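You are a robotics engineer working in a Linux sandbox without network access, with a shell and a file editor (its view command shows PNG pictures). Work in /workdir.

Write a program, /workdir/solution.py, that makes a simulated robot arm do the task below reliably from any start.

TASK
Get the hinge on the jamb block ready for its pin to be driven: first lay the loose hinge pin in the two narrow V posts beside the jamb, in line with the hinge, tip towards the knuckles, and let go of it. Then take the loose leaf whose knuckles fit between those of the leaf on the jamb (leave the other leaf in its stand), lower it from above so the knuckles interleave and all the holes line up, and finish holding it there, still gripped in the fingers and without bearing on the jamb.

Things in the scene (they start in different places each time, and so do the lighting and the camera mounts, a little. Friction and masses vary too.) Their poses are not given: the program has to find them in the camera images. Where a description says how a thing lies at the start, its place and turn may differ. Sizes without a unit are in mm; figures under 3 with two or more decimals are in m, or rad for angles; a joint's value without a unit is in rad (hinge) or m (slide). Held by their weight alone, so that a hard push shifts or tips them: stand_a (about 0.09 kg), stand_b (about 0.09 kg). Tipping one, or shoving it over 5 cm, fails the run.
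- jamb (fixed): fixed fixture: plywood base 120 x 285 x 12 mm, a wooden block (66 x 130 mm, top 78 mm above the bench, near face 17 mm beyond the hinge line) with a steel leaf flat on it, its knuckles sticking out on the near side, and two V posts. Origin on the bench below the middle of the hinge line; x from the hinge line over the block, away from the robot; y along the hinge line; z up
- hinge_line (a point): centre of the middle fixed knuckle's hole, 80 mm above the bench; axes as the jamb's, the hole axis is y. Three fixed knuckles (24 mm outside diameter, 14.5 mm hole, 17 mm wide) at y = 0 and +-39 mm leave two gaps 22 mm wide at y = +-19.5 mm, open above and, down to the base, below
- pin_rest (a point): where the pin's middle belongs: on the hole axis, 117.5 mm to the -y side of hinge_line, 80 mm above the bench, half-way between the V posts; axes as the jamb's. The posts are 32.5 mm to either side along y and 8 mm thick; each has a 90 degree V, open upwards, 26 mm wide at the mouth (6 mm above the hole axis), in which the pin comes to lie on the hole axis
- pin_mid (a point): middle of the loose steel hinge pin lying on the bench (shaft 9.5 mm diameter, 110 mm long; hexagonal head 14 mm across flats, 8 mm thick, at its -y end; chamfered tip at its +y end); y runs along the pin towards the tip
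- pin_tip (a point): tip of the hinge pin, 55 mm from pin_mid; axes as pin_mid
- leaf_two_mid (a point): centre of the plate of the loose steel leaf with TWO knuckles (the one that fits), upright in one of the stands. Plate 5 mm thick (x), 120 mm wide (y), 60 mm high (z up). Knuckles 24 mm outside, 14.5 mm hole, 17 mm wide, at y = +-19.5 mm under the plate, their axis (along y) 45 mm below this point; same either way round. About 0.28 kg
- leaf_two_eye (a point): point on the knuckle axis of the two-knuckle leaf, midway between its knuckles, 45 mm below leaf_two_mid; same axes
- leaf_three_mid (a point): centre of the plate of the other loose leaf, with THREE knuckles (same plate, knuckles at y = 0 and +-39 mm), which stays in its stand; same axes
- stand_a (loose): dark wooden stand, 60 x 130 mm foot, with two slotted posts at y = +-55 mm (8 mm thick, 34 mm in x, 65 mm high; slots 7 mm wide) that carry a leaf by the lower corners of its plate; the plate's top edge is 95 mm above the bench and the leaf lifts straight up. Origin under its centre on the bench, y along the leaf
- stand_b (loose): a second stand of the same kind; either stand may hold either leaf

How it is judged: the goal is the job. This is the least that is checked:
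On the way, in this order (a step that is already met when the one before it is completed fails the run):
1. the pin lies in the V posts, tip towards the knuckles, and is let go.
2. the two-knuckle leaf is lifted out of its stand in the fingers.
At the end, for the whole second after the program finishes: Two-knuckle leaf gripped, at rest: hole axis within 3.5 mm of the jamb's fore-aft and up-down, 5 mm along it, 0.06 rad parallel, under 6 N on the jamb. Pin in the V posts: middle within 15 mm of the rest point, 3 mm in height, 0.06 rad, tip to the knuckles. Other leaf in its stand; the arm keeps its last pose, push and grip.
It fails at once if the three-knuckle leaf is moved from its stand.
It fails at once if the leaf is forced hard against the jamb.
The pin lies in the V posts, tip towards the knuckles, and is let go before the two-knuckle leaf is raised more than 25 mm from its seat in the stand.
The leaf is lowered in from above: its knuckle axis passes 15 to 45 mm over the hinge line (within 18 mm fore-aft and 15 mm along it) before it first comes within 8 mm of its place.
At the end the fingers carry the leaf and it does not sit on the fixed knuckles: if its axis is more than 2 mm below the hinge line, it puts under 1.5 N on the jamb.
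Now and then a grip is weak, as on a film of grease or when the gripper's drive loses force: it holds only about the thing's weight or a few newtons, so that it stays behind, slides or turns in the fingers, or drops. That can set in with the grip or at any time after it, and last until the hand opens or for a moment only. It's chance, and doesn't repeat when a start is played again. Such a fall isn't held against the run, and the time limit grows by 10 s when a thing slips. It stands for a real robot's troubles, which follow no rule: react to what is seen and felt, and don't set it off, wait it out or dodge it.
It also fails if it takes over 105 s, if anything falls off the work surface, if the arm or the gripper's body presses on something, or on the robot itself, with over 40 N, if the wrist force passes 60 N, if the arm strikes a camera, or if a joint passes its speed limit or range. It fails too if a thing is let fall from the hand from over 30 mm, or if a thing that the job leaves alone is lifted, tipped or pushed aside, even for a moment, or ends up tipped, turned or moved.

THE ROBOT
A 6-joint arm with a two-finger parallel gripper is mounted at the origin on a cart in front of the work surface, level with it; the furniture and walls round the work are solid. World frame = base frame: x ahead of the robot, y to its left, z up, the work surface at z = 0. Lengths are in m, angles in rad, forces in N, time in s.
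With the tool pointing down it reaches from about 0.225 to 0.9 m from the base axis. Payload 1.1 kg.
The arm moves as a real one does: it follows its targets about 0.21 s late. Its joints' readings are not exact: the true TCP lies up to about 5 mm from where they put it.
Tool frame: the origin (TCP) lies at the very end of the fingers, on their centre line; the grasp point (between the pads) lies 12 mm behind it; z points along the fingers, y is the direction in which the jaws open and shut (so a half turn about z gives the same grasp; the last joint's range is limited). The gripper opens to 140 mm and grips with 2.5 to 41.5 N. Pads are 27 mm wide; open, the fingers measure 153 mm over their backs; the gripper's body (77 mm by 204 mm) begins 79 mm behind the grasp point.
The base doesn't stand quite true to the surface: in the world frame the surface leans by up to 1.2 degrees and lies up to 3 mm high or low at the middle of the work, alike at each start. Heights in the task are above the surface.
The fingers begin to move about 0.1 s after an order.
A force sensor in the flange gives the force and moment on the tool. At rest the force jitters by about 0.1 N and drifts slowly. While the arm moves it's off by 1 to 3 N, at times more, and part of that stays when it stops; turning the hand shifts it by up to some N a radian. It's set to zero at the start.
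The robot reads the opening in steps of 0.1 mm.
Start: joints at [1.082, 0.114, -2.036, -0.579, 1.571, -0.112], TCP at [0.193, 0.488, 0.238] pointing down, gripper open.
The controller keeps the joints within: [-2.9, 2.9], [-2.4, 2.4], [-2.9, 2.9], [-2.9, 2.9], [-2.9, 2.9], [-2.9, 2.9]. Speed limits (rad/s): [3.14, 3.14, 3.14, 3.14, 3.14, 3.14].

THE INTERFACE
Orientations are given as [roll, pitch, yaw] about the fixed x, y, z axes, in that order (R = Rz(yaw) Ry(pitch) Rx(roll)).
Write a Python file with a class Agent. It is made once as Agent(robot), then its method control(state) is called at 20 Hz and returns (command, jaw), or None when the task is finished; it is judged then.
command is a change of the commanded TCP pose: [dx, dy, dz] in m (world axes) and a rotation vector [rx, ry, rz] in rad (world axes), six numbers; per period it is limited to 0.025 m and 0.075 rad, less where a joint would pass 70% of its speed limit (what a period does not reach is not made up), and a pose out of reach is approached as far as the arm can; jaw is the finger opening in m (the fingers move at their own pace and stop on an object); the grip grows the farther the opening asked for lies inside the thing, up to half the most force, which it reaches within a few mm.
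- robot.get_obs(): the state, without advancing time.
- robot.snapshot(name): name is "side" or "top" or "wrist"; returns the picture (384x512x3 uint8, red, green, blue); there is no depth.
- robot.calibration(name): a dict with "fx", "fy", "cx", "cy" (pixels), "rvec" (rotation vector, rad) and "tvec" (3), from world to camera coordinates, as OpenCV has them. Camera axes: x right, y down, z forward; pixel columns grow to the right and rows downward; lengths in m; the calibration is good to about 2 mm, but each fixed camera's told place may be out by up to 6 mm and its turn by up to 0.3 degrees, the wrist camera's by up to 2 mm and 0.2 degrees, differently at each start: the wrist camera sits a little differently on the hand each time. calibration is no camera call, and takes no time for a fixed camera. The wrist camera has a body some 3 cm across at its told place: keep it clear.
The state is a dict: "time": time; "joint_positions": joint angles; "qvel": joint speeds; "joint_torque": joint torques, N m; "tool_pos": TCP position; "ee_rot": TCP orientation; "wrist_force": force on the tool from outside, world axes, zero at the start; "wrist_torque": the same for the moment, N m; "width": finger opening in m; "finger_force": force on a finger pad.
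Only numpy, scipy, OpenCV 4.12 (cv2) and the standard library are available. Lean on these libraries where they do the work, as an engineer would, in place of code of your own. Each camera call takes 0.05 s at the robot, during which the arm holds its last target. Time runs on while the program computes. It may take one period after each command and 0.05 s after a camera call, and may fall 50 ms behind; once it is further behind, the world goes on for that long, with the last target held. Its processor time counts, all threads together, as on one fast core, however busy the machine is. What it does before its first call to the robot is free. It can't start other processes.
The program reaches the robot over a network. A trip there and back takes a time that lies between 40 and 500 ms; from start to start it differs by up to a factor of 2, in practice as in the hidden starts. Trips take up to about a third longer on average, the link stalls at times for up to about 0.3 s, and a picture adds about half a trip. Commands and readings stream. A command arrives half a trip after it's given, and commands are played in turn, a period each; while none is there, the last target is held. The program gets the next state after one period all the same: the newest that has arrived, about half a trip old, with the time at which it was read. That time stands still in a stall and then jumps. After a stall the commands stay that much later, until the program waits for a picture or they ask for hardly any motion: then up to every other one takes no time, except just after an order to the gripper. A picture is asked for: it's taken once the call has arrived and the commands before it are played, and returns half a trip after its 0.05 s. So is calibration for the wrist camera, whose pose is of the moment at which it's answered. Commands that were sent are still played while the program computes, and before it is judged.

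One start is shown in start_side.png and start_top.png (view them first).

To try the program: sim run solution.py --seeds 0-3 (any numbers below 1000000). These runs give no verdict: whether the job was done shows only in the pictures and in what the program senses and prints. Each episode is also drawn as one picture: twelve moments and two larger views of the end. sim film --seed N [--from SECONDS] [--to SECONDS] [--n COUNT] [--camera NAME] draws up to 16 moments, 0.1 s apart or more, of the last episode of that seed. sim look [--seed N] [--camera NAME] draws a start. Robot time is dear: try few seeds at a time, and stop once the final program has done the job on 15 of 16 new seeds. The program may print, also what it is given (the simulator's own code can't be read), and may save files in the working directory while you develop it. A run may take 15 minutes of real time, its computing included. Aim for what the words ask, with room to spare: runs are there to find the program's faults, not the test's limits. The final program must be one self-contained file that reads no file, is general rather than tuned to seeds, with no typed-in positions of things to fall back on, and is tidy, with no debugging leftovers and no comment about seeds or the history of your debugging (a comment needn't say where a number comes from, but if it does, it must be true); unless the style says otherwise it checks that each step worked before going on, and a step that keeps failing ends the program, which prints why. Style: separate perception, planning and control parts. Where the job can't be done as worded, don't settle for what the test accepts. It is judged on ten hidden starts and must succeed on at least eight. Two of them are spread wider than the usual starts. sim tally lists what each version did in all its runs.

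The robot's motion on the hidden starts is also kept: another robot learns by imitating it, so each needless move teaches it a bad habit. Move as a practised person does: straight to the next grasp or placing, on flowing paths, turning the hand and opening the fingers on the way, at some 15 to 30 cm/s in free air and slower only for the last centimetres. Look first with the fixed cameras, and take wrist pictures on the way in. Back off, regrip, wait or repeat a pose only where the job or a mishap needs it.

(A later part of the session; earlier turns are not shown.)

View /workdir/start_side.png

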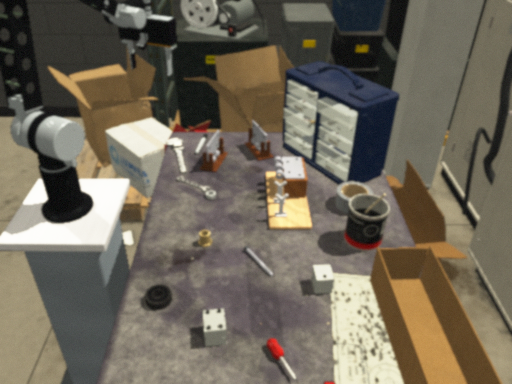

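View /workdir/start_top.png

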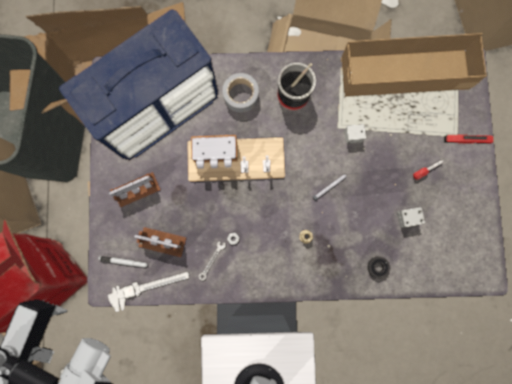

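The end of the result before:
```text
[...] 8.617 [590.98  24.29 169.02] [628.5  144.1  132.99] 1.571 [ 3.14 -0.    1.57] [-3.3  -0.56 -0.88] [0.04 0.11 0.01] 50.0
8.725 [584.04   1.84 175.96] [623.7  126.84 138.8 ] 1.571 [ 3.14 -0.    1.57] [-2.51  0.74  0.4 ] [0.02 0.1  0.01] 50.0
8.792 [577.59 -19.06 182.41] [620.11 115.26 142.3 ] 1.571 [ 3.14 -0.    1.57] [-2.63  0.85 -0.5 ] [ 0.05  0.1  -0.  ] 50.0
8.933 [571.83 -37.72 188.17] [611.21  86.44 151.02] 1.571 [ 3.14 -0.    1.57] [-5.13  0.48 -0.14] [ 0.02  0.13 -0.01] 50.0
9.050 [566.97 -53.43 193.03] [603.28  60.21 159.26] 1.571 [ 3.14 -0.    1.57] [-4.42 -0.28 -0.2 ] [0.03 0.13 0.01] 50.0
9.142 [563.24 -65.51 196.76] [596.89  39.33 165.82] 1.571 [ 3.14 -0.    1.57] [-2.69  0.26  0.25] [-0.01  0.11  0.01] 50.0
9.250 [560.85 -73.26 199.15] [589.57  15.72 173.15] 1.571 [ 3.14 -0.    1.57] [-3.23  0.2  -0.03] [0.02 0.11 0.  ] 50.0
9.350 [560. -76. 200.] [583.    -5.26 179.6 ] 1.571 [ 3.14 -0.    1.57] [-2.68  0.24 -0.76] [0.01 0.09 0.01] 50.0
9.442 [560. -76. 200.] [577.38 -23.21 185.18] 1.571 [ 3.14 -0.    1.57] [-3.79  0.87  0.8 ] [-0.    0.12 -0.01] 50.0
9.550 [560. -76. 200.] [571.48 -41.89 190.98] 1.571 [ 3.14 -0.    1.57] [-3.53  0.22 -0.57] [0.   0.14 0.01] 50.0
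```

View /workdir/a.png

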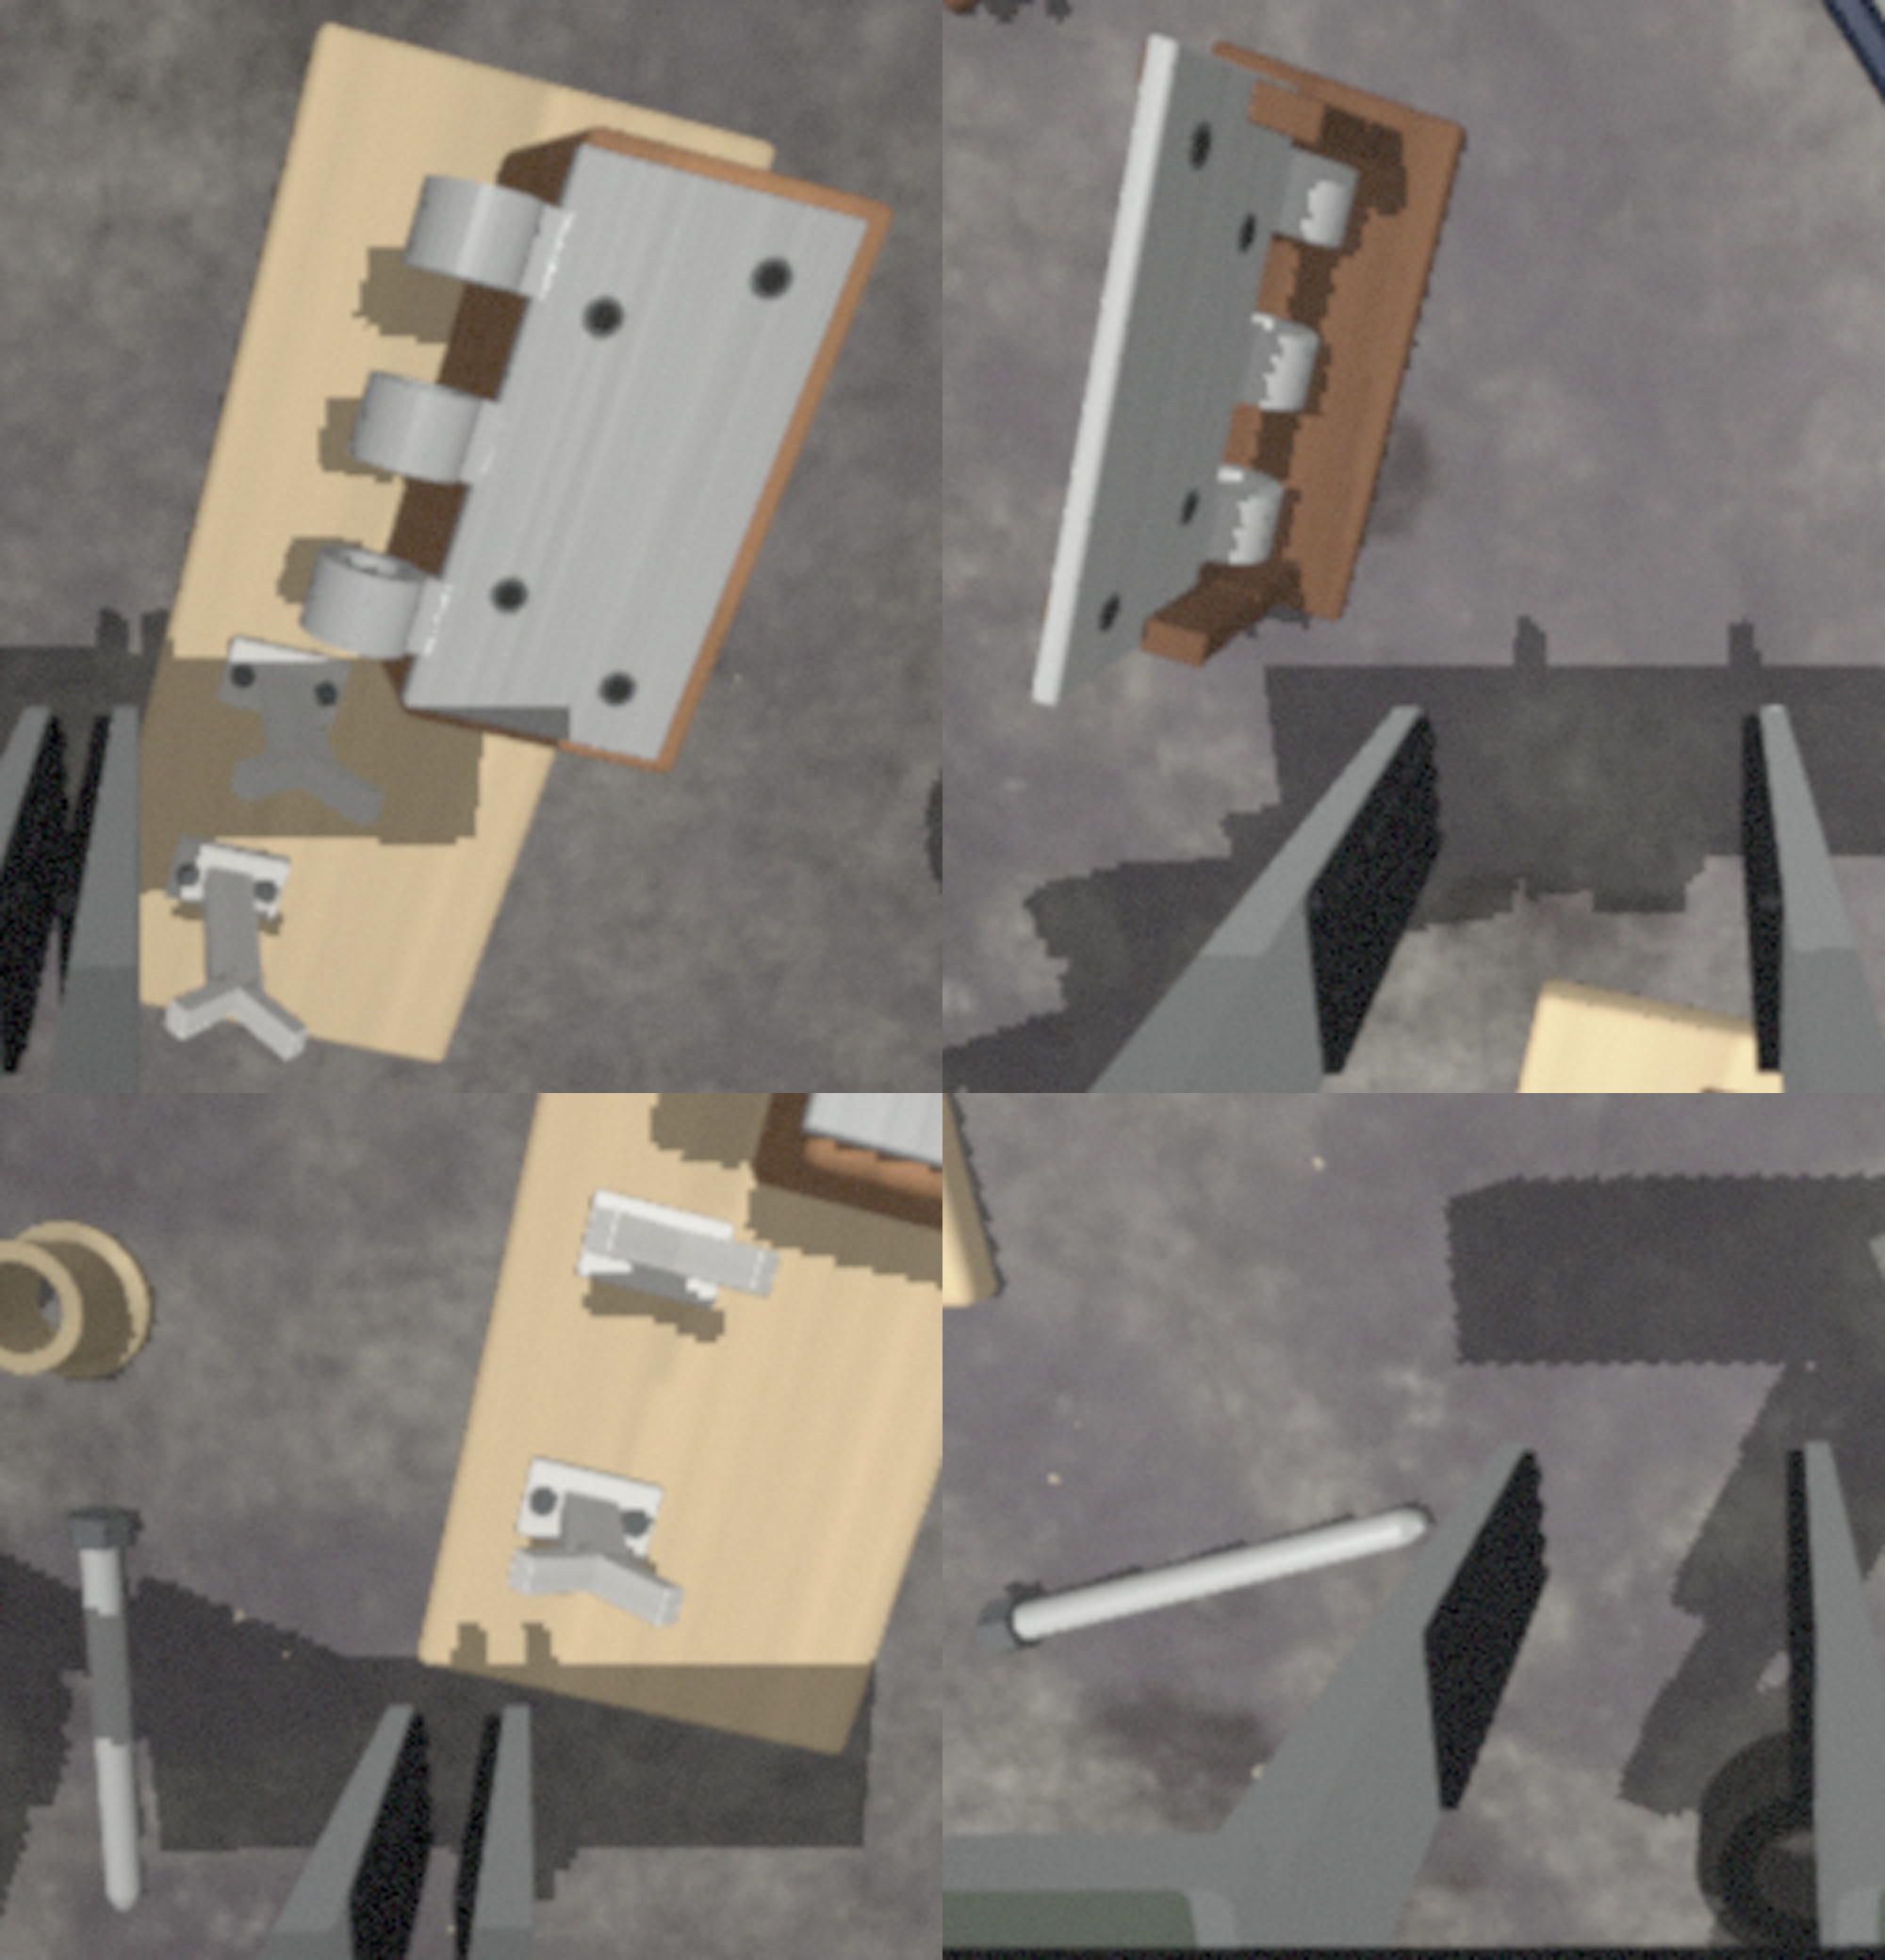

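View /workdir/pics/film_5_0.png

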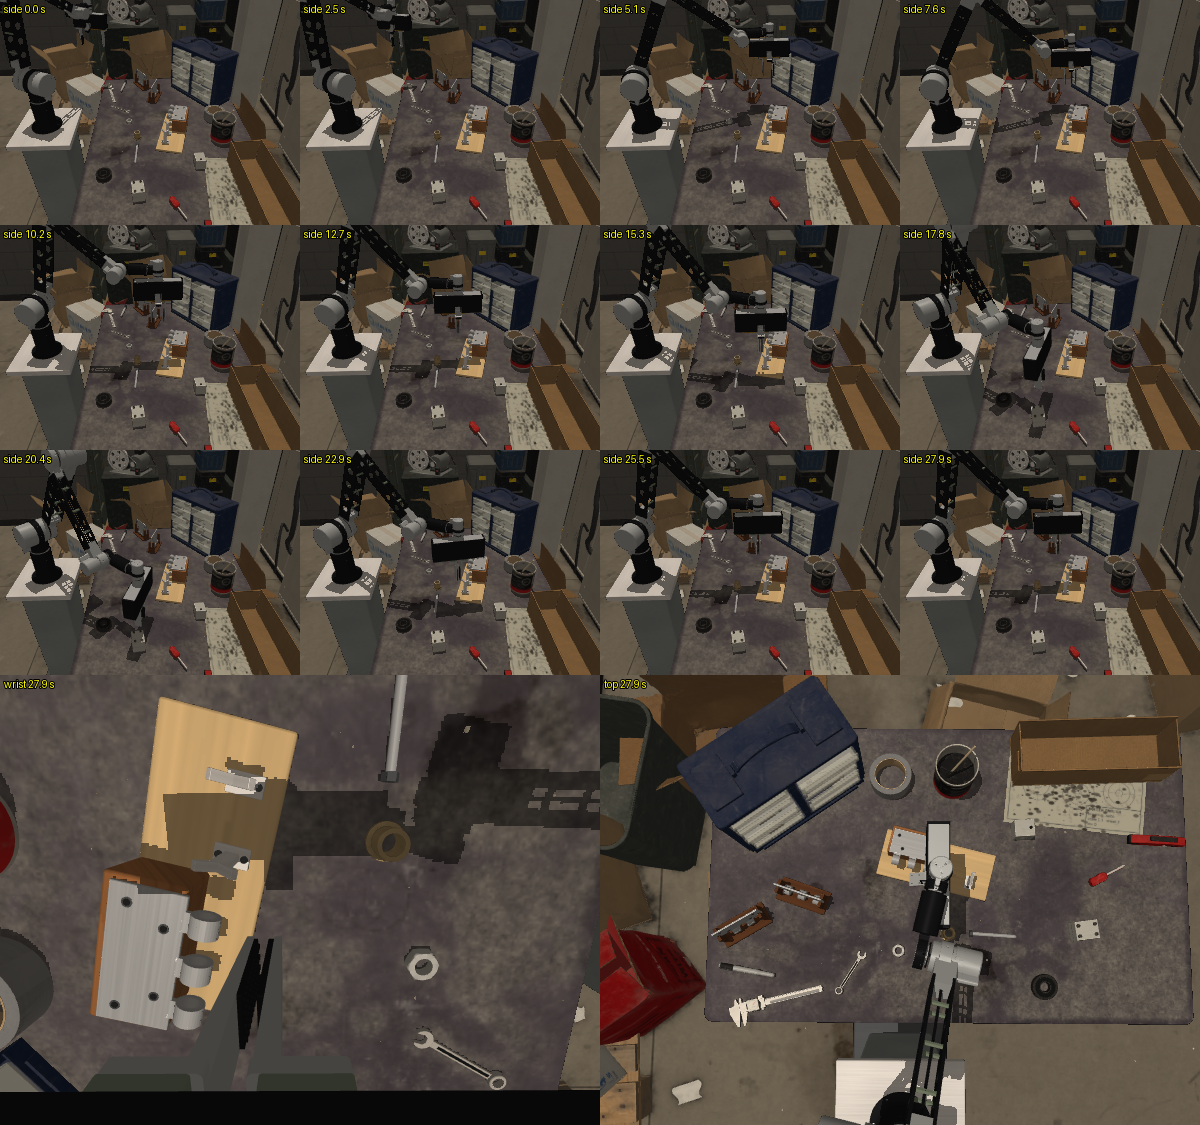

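```bash
cd /workdir; python3 -c "
import pickle,cv2,numpy as np
d=pickle.load(open('data/scout.pkl','rb'))
P={(p['name'],p['cam']):p['im'][...,::-1] for p in d['pics']}
g=lambda im:(255*(im/255.)**.6).astype(np.uint8)
def z(im,x,y,w,h,k):
    o=g(cv2.resize(im[y:y+h,x:x+w],None,fx=k,fy=k,interpolation=cv2.INTER_CUBIC))
    for u in range((x+9)//10*10,x+w,10):
        cv2.line(o,(int((u-x+.5)*k),0),(int((u-x+.5)*k),8),(0,255,255));cv2.putText(o,str(u),(int((u-x+.5)*k)-12,20),0,.35,(0,255,255))
    for v in range((y+9)//10*10,y+h,10):
        cv2.line(o,(0,int((v-y+.5)*k)),(8,int((v-y+.5)*k)),(0,255,255));cv2.putText(o,str(v),(10,int((v-y+.5)*k)+4),0,.35,(0,255,255))
    return o
cv2.imwrite('a.png',np.vstack([z(P['start','wrist'],0,210,440,160,4),z(P['pin2','wrist'],0,210,440,160,4),z(P['jambhi','wrist'],0,210,440,160,4)]))
im=P['jamb','wrist'][...,::-1]
for n,(u,v) in dict(ply=(300,70),steel=(380,130),bench=(200,100),shbench=(160,230),plysh=(310,240),woodside=(324,125),hole=(360,119),finger=(228,300),pad=(208,260)).items(): print(n,im[v,u])
"
```

View /workdir/a.png

```text
ply [197 169 126]
steel [151 153 150]
bench [95 91 85]
shbench [56 50 38]
plysh [95 83 63]
woodside [56 38 27]
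hole [29 26 28]
finger [67 68 67]
pad [11  5  9]
```

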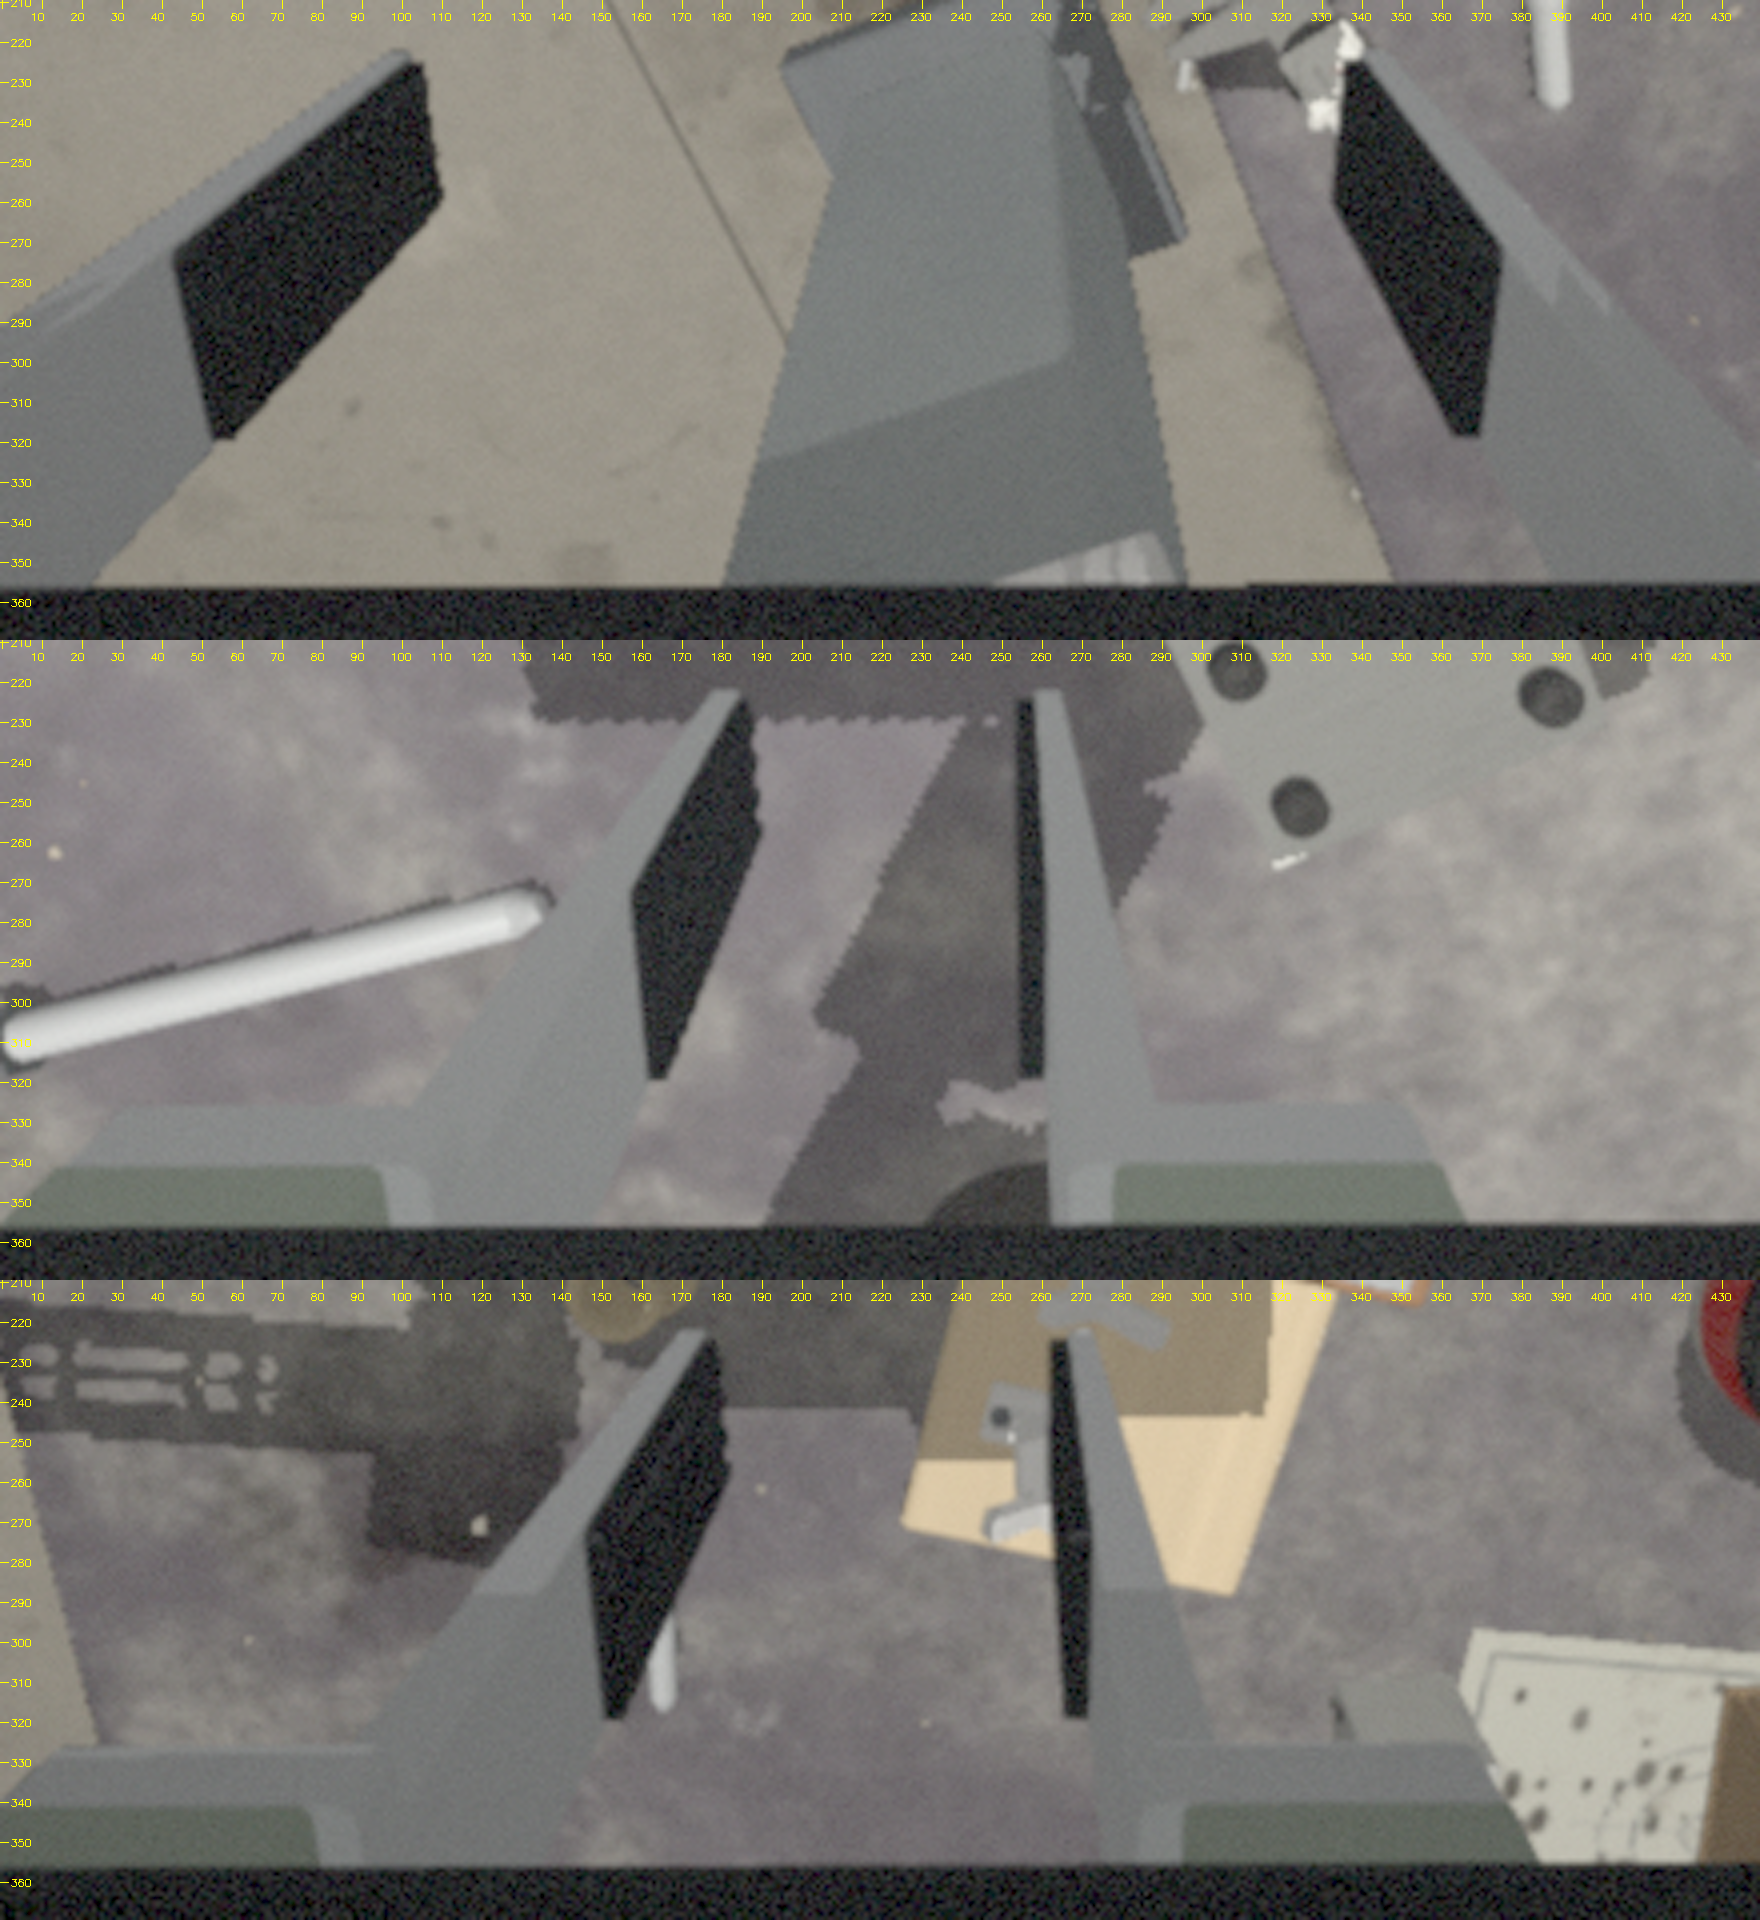

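```bash
cd /workdir; cat > core.py <<'E'
from dataclasses import dataclass, replace
import itertools

import cv2
import numpy as np
from scipy.interpolate import CubicSpline
from scipy.optimize import least_squares
from scipy.spatial import ConvexHull
from scipy.spatial.transform import Rotation

MM = 1e-3

def frame(position=(0, 0, 0), rotvec=(0, 0, 0)):
    """4x4 pose from a position and a rotation vector."""
    pose = np.eye(4)
    pose[:3, :3] = cv2.Rodrigues(np.array(rotvec, float))[0]
    pose[:3, 3] = position
    return pose

def apply(pose, points):
    return np.asarray(points) @ pose[:3, :3].T + pose[:3, 3]

def twist(pose):
    """The six numbers that frame() makes this pose from."""
    return np.r_[pose[:3, 3], cv2.Rodrigues(pose[:3, :3])[0].ravel()]

inv = np.linalg.inv

# Rough looks of the materials: (log brightness, warmth = log red/blue), against the bench.
BENCH, PLYWOOD, WOOD, STEEL = (0, 0), (0.7, 0.4), (-0.1, 0.8), (0.6, -0.05)
DARK_STEEL, BLACK, GREY = (-0.5, -0.05), (-1.5, 0), (0, -0.05)

def box(x, y, z):
    return np.array(list(itertools.product(x, y, z)), float)

def prism(profile, y):
    """Corners of an (x, z) profile drawn out along y."""
    return np.array([(px, end, pz) for px, pz in profile for end in y], float)

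def circle(radius, centre=(0, 0), sides=20):
    turn = np.linspace(0, 2 * np.pi, sides, endpoint=False)
    return np.c_[np.cos(turn), np.sin(turn)] * radius + centre

class Model:
    """A rigid thing made of convex parts (corners in mm, material), with points along its edges."""

    def __init__(self, parts, spacing=3 * MM):
        planes, looks, samples, self.starts = [], [], [], []
        for corners, material in parts:
            hull = ConvexHull(corners * MM)
            _, first, face = np.unique(hull.equations.round(6) + 0.0, axis=0, return_index=True, return_inverse=True)
            face = face.ravel() + len(planes)
            self.starts.append(len(planes))
            planes += list(hull.equations[first])
            looks += [material] * len(first)
            for i, j in ((i, j) for i, row in enumerate(hull.neighbors) for j in row if face[i] < face[j]):
                a, b = hull.points[np.intersect1d(hull.simplices[i], hull.simplices[j])]
                count = max(1, round(np.linalg.norm(b - a) / spacing))
                samples += [(a + (b - a) * (k + 0.5) / count, (b - a) / count, (face[i], face[j])) for k in range(count)]
        self.planes, self.looks = np.array(planes), np.array(looks, float)
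        self.points, self.steps, self.faces = map(np.array, zip(*samples))
        self.rounded = np.prod(self.planes[self.faces, :3], axis=1).sum(axis=1) > 0.85

@dataclass(frozen=True)
class Body:
    model: Model
    pose: np.ndarray

    def at(self, pose):
        return Body(self.model, pose)

    def cast(self, origin, rays):
        """Ray parameter (inf on a miss) and looks of the first face that each ray meets."""
        model, back = self.model, inv(self.pose)
        height = (model.planes @ np.r_[apply(back, origin), 1]).astype(np.float32)[:, None]
        slope = (model.planes[:, :3] @ back[:3, :3]).astype(np.float32) @ rays.T.astype(np.float32)
        with np.errstate(divide="ignore", invalid="ignore"):
            reach = -height / slope
        entry = np.where(slope < 0, reach, np.float32(0))
        near = np.maximum.reduceat(entry, model.starts)
        far = np.minimum.reduceat(np.where(slope < 0, np.float32(np.inf), reach), model.starts)
        first = np.where((near < far) & (near > 0), near, np.inf).min(axis=0)
        face = (entry == first).argmax(axis=0)
        upward = np.clip(model.planes[face, :3] @ self.pose[2, :3], 0, 1)
        return first, model.looks[face] + np.outer(upward - 1, (0.5, 0))

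class View:
    """A picture with its camera."""

    def __init__(self, picture, lens, pose):
        self.focal = np.array([lens["fx"], lens["fy"]])
        self.centre = np.array([lens["cx"], lens["cy"]])
        self.pose = pose
        self.rgb = cv2.GaussianBlur(picture.astype(np.float32), (0, 0), 0.6)
        red, green, blue = cv2.split(cv2.log(self.rgb + 12))
        self.looks = cv2.merge([(red + green + blue) / 3, red - blue])

    @property
    def origin(self):
        return self.pose[:3, 3]

    def project(self, points):
        local = (points - self.origin) @ self.pose[:3, :3]
        return local[..., :2] / local[..., 2:] * self.focal + self.centre

    def rays(self, pixels):
        """World directions through the pixels, of unit depth."""
        return np.c_[(pixels - self.centre) / self.focal, np.ones(len(pixels))] @ self.pose[:3, :3].T

    def trace(self, pixels, bodies):
        """Depth and expected looks at the pixels."""
        depth, looks = np.full(len(pixels), np.inf), np.tile(np.array(BENCH, float), (len(pixels), 1))
        rays = self.rays(pixels)
        for body in bodies:
            reach, seen = body.cast(self.origin, rays)
            nearer = reach < depth
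            depth[nearer], looks[nearer] = reach[nearer], seen[nearer]
        return depth, looks

def sample(image, pixels, how=cv2.INTER_LINEAR):
    """Image values at a 2-D array of pixel positions."""
    return cv2.remap(image, pixels.astype(np.float32), None, how, borderMode=cv2.BORDER_REPLICATE)

CUE_WEIGHTS = np.array([0.45, 1.0])

@dataclass
class Outline:
    """The edge points of a body that a view should show."""
    points: np.ndarray      # in the body's frame
    normals: np.ndarray     # across the edge in the picture, pointing off the body
    cue: np.ndarray         # scaled so that the expected change of looks along the normal gives 1
    length: np.ndarray      # pixels of edge that each point stands for
    rounded: np.ndarray     # lies on the horizon of a round part

def outline(view, body, others):
    model, bodies = body.model, [body, *others]
    facing = (model.planes @ np.r_[apply(inv(body.pose), view.origin), 1] > 0)[model.faces]
    index = np.flatnonzero((facing[:, 0] != facing[:, 1]) | (facing[:, 0] & ~model.rounded))
    world = apply(body.pose, model.points[index])
    pixels = view.project(world)
    depth = (world - view.origin) @ view.pose[:3, 2]
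    keep = (depth > 0.02) & np.all((pixels > 4) & (pixels < view.limit), axis=1)
    keep[keep] = view.trace(pixels[keep], bodies)[0] > depth[keep] - 0.4 * MM
    index, world, pixels = index[keep], world[keep], pixels[keep]
    along = view.project(world + model.steps[index] @ body.pose[:3, :3].T) - pixels
    length = np.linalg.norm(along, axis=1) + 1e-9
    normals = along[:, ::-1] * (1, -1) / length[:, None]
    outward = model.planes[model.faces[index], :3].sum(axis=1) @ body.pose[:3, :3].T
    normals *= np.sign(((view.project(world + outward * MM) - pixels) * normals).sum(axis=1) + 1e-12)[:, None]
    looks = view.trace(np.r_[pixels + 1.5 * normals, pixels - 1.5 * normals], bodies)[1]
    change = (looks[:len(index)] - looks[len(index):]) * CUE_WEIGHTS
    strength = np.linalg.norm(change, axis=1)
    keep = (strength > 0.14) & (length > 0.3)
    cue = change[keep] * CUE_WEIGHTS / strength[keep, None] ** 2
    return Outline(model.points[index[keep]], normals[keep], cue, length[keep], model.rounded[index[keep]])
View.limit=np.array([507,379])

def find_edges(view, edges, pixels, reach):
    """Offset along each normal of the picture's edge that best fits the cue, and how well it does."""
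    steps = np.arange(-reach - 2, reach + 2.1, 0.5)
    line = pixels[:, None] + steps[:, None] * edges.normals[:, None]
    rgb, looks = sample(view.rgb, line, cv2.INTER_CUBIC), sample(view.looks, line)
    slope = np.linalg.norm(rgb[:, 2:] - rgb[:, :-2], axis=2)
    before, here, after = slope[:, 2:-4], slope[:, 3:-3], slope[:, 4:-2]
    match = np.einsum("nsk,nk->ns", looks[:, 7:-1] - looks[:, 1:-7], edges.cue)
    steps = steps[4:-4]
    match = np.minimum(match, 0.8) / 0.8 * ((here >= before) & (here > after))
    best = np.arange(len(pixels)), np.argmax(match * np.exp(-0.5 * (steps / reach) ** 2), axis=1)
    bend = np.minimum(before[best] - 2 * here[best] + after[best], -1e-6)
    offset = steps[best[1]] + np.clip(0.25 * (before[best] - after[best]) / bend, -0.5, 0.5)
    return offset, np.where(match[best] > 0.2, match[best], 0)

def search(view, body, others, moves):
    """The body after the one of the moves (4x4, in its frame) that best lays its outline on the picture."""
    edges = outline(view, body, others)
    pick = slice(None, None, max(1, len(edges.points) // 160))
    poses = body.pose @ moves
    pixels = view.project(edges.points[pick] @ poses[:, :3, :3].transpose(0, 2, 1) + poses[:, None, :3, 3])
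    across = 2 * edges.normals[pick]
    change = sample(view.looks, pixels + across) - sample(view.looks, pixels - across)
    score = np.clip((change * edges.cue[pick]).sum(axis=2), -0.3, 0.7) @ edges.length[pick]
    return body.at(poses[np.argmax(score)])

def refine(view, body, others, prior, spread, reaches=(4, 2.5, 1.5)):
    """Fit the body's pose to the picture's edges, within about `spread` (six numbers) of the pose `prior`.

    Returns the fitted body and the share of its expected outline that the picture bears out."""
    for reach in reaches:
        edges = outline(view, body, others)
        if len(edges.points) < 8:
            return body, 0.0
        pixels = view.project(apply(body.pose, edges.points))
        offset, match = find_edges(view, edges, pixels, reach)
        weight = np.sqrt(match * edges.length / 8) / 0.4
        scale = reach / 3
        lever = np.stack([((view.project(apply(body.pose @ frame(*step.reshape(2, 3)), edges.points)) - pixels)
                           * edges.normals).sum(axis=1) for step in np.eye(6) * 1e-5] + [edges.rounded * 1e-5], axis=1) / 1e-5
        drift = np.r_[twist(inv(prior) @ body.pose), 0]
        sigma = np.r_[spread, 1.0]
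        step = np.zeros(7)
        for _ in range(6):
            robust = weight / np.hypot(1, (lever @ step - offset) / scale)
            step = np.linalg.lstsq(np.r_[lever * sigma * robust[:, None], np.eye(7)], np.r_[offset * robust, -drift / sigma], rcond=None)[0] * sigma
        body = body.at(body.pose @ frame(step[:3], step[3:6]))
    agrees = (match > 0) & (np.abs(lever @ step - offset) < 1)
    refine.dbg=(pixels,edges,offset,match,lever@step)
    return body, float(np.average(agrees, weights=edges.length))

def grid(*axes):
    """Poses for all combinations of the six axes' values."""
    values = np.array(list(itertools.product(*map(np.atleast_1d, axes))), float)
    moves = np.tile(np.eye(4), (len(values), 1, 1))
    moves[:, :3, :3] = Rotation.from_rotvec(values[:, 3:]).as_matrix()
    moves[:, :3, 3] = values[:, :3]
    return moves

def span(half, step):
    return np.arange(-round(half / step), round(half / step) + 1) * step
E
cat > dev.py <<'E'
from core import *
import pickle,time
np.set_printoptions(precision=2,suppress=True,linewidth=200)
def campose(c): return inv(frame(c['tvec'],c['rvec']))
def toolpose(o):
    T=np.eye(4);T[:3,:3]=Rotation.from_euler('xyz',o['ee_rot']).as_matrix();T[:3,3]=o['tool_pos'];return T
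def draw(view,im,bodies,others=(),k=4,crop=None):
    o=cv2.resize((255*(im[...,::-1]/255.)**.7).astype(np.uint8),None,fx=k,fy=k,interpolation=cv2.INTER_CUBIC)
    allp=[]
    for b in bodies:
        e=outline(view,b,[x for x in list(bodies)+list(others) if x is not b]);px=view.project(apply(b.pose,e.points))
        if not len(px): continue
        off,m=find_edges(view,e,px,2);allp.append(px)
        for p,n,f,mm in zip(px,e.normals,off,m):
            cv2.circle(o,tuple(((p+.5)*k-.5).round().astype(int)),1,(0,255,0) if mm>0 and abs(f)<.6 else (0,200,255) if mm>0 else (0,0,255),-1)
    if crop is None and allp:
        a=np.vstack(allp);lo=np.maximum(a.min(0)-15,0).astype(int);hi=(a.max(0)+15).astype(int);crop=(*lo,*hi)
    if crop is None: return o
    return o[crop[1]*k:crop[3]*k,crop[0]*k:crop[2]*k]
def tile(ims,name='a.png',W=2000):
    rows=[];r=[];w=0
    for i in ims:
        if w+i.shape[1]>W and r: rows.append(r);r=[];w=0
        r.append(i);w+=i.shape[1]
    rows.append(r);W=max(sum(i.shape[1] for i in r) for r in rows);out=[]
    for r in rows:
        h=max(i.shape[0] for i in r);x=np.hstack([np.pad(i,((0,h-i.shape[0]),(0,0),(0,0))) for i in r]);out.append(np.pad(x,((0,0),(0,W-x.shape[1]),(0,0))))
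    cv2.imwrite(name,np.vstack(out))
def show(T): 
    t=twist(T);return np.r_[t[:3]*1e3,np.degrees(Rotation.from_matrix(T[:3,:3]).as_euler('xyz'))]
E
cat > cal1.py <<'E'
from dev import *
d=pickle.load(open('data/scout.pkl','rb'));P={(p['name'],p['cam']):p for p in d['pics']}
def pads(w,g):
    hx,z0,z1,t=g
    return Model([(box((-hx,hx),(s*w/2,s*(w/2+t)),(z0,z1)),BLACK) for s in (1,-1)])
# hand-picked pad corners -> first guess
p=P['start','wrist'];M=inv(toolpose(p['obs']))@campose(p['cal']);print(repr(M))
v=View(p['im'],p['cal'],M)
for w,pts in [(139.7,[(104.5,224.5),(110,259),(58,319.5),(335.5,224.5),(333,259.5),(363,318.5)]),(40,[(187,224.5),(190,259),(166,319.5),(254,224.5),(254,319.3)])]:
    for u in pts:
        r=v.rays(np.array([u]))[0];y=np.sign(u[0]-220)*w/2e3;print(w,u,(v.origin+r*(y-v.origin[1])/r[1])*1e3)
E
python3 cal1.py
```

```text
array([[ 0.  , -0.96, -0.28,  0.08],
       [ 1.  ,  0.  ,  0.  ,  0.02],
       [-0.  , -0.28,  0.96, -0.17],
       [ 0.  ,  0.  ,  0.  ,  1.  ]])
139.7 (104.5, 224.5) [ 10.93 -69.85  -6.93]
139.7 (110, 259) [-12.41 -69.85  -6.45]
139.7 (58, 319.5) [-13.77 -69.85 -59.36]
139.7 (335.5, 224.5) [ 9.22 69.85 -2.77]
139.7 (333, 259.5) [-14.26  69.85  -3.72]
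139.7 (363, 318.5) [-14.69  69.85 -57.55]
40 (187, 224.5) [ 11.67 -20.    -8.67]
40 (190, 259) [-12.3  -20.    -6.63]
40 (166, 319.5) [-12.18 -20.   -61.28]
40 (254, 224.5) [-2.13 20.   24.36]
40 (254, 319.3) [-65.7   20.     4.03]
```

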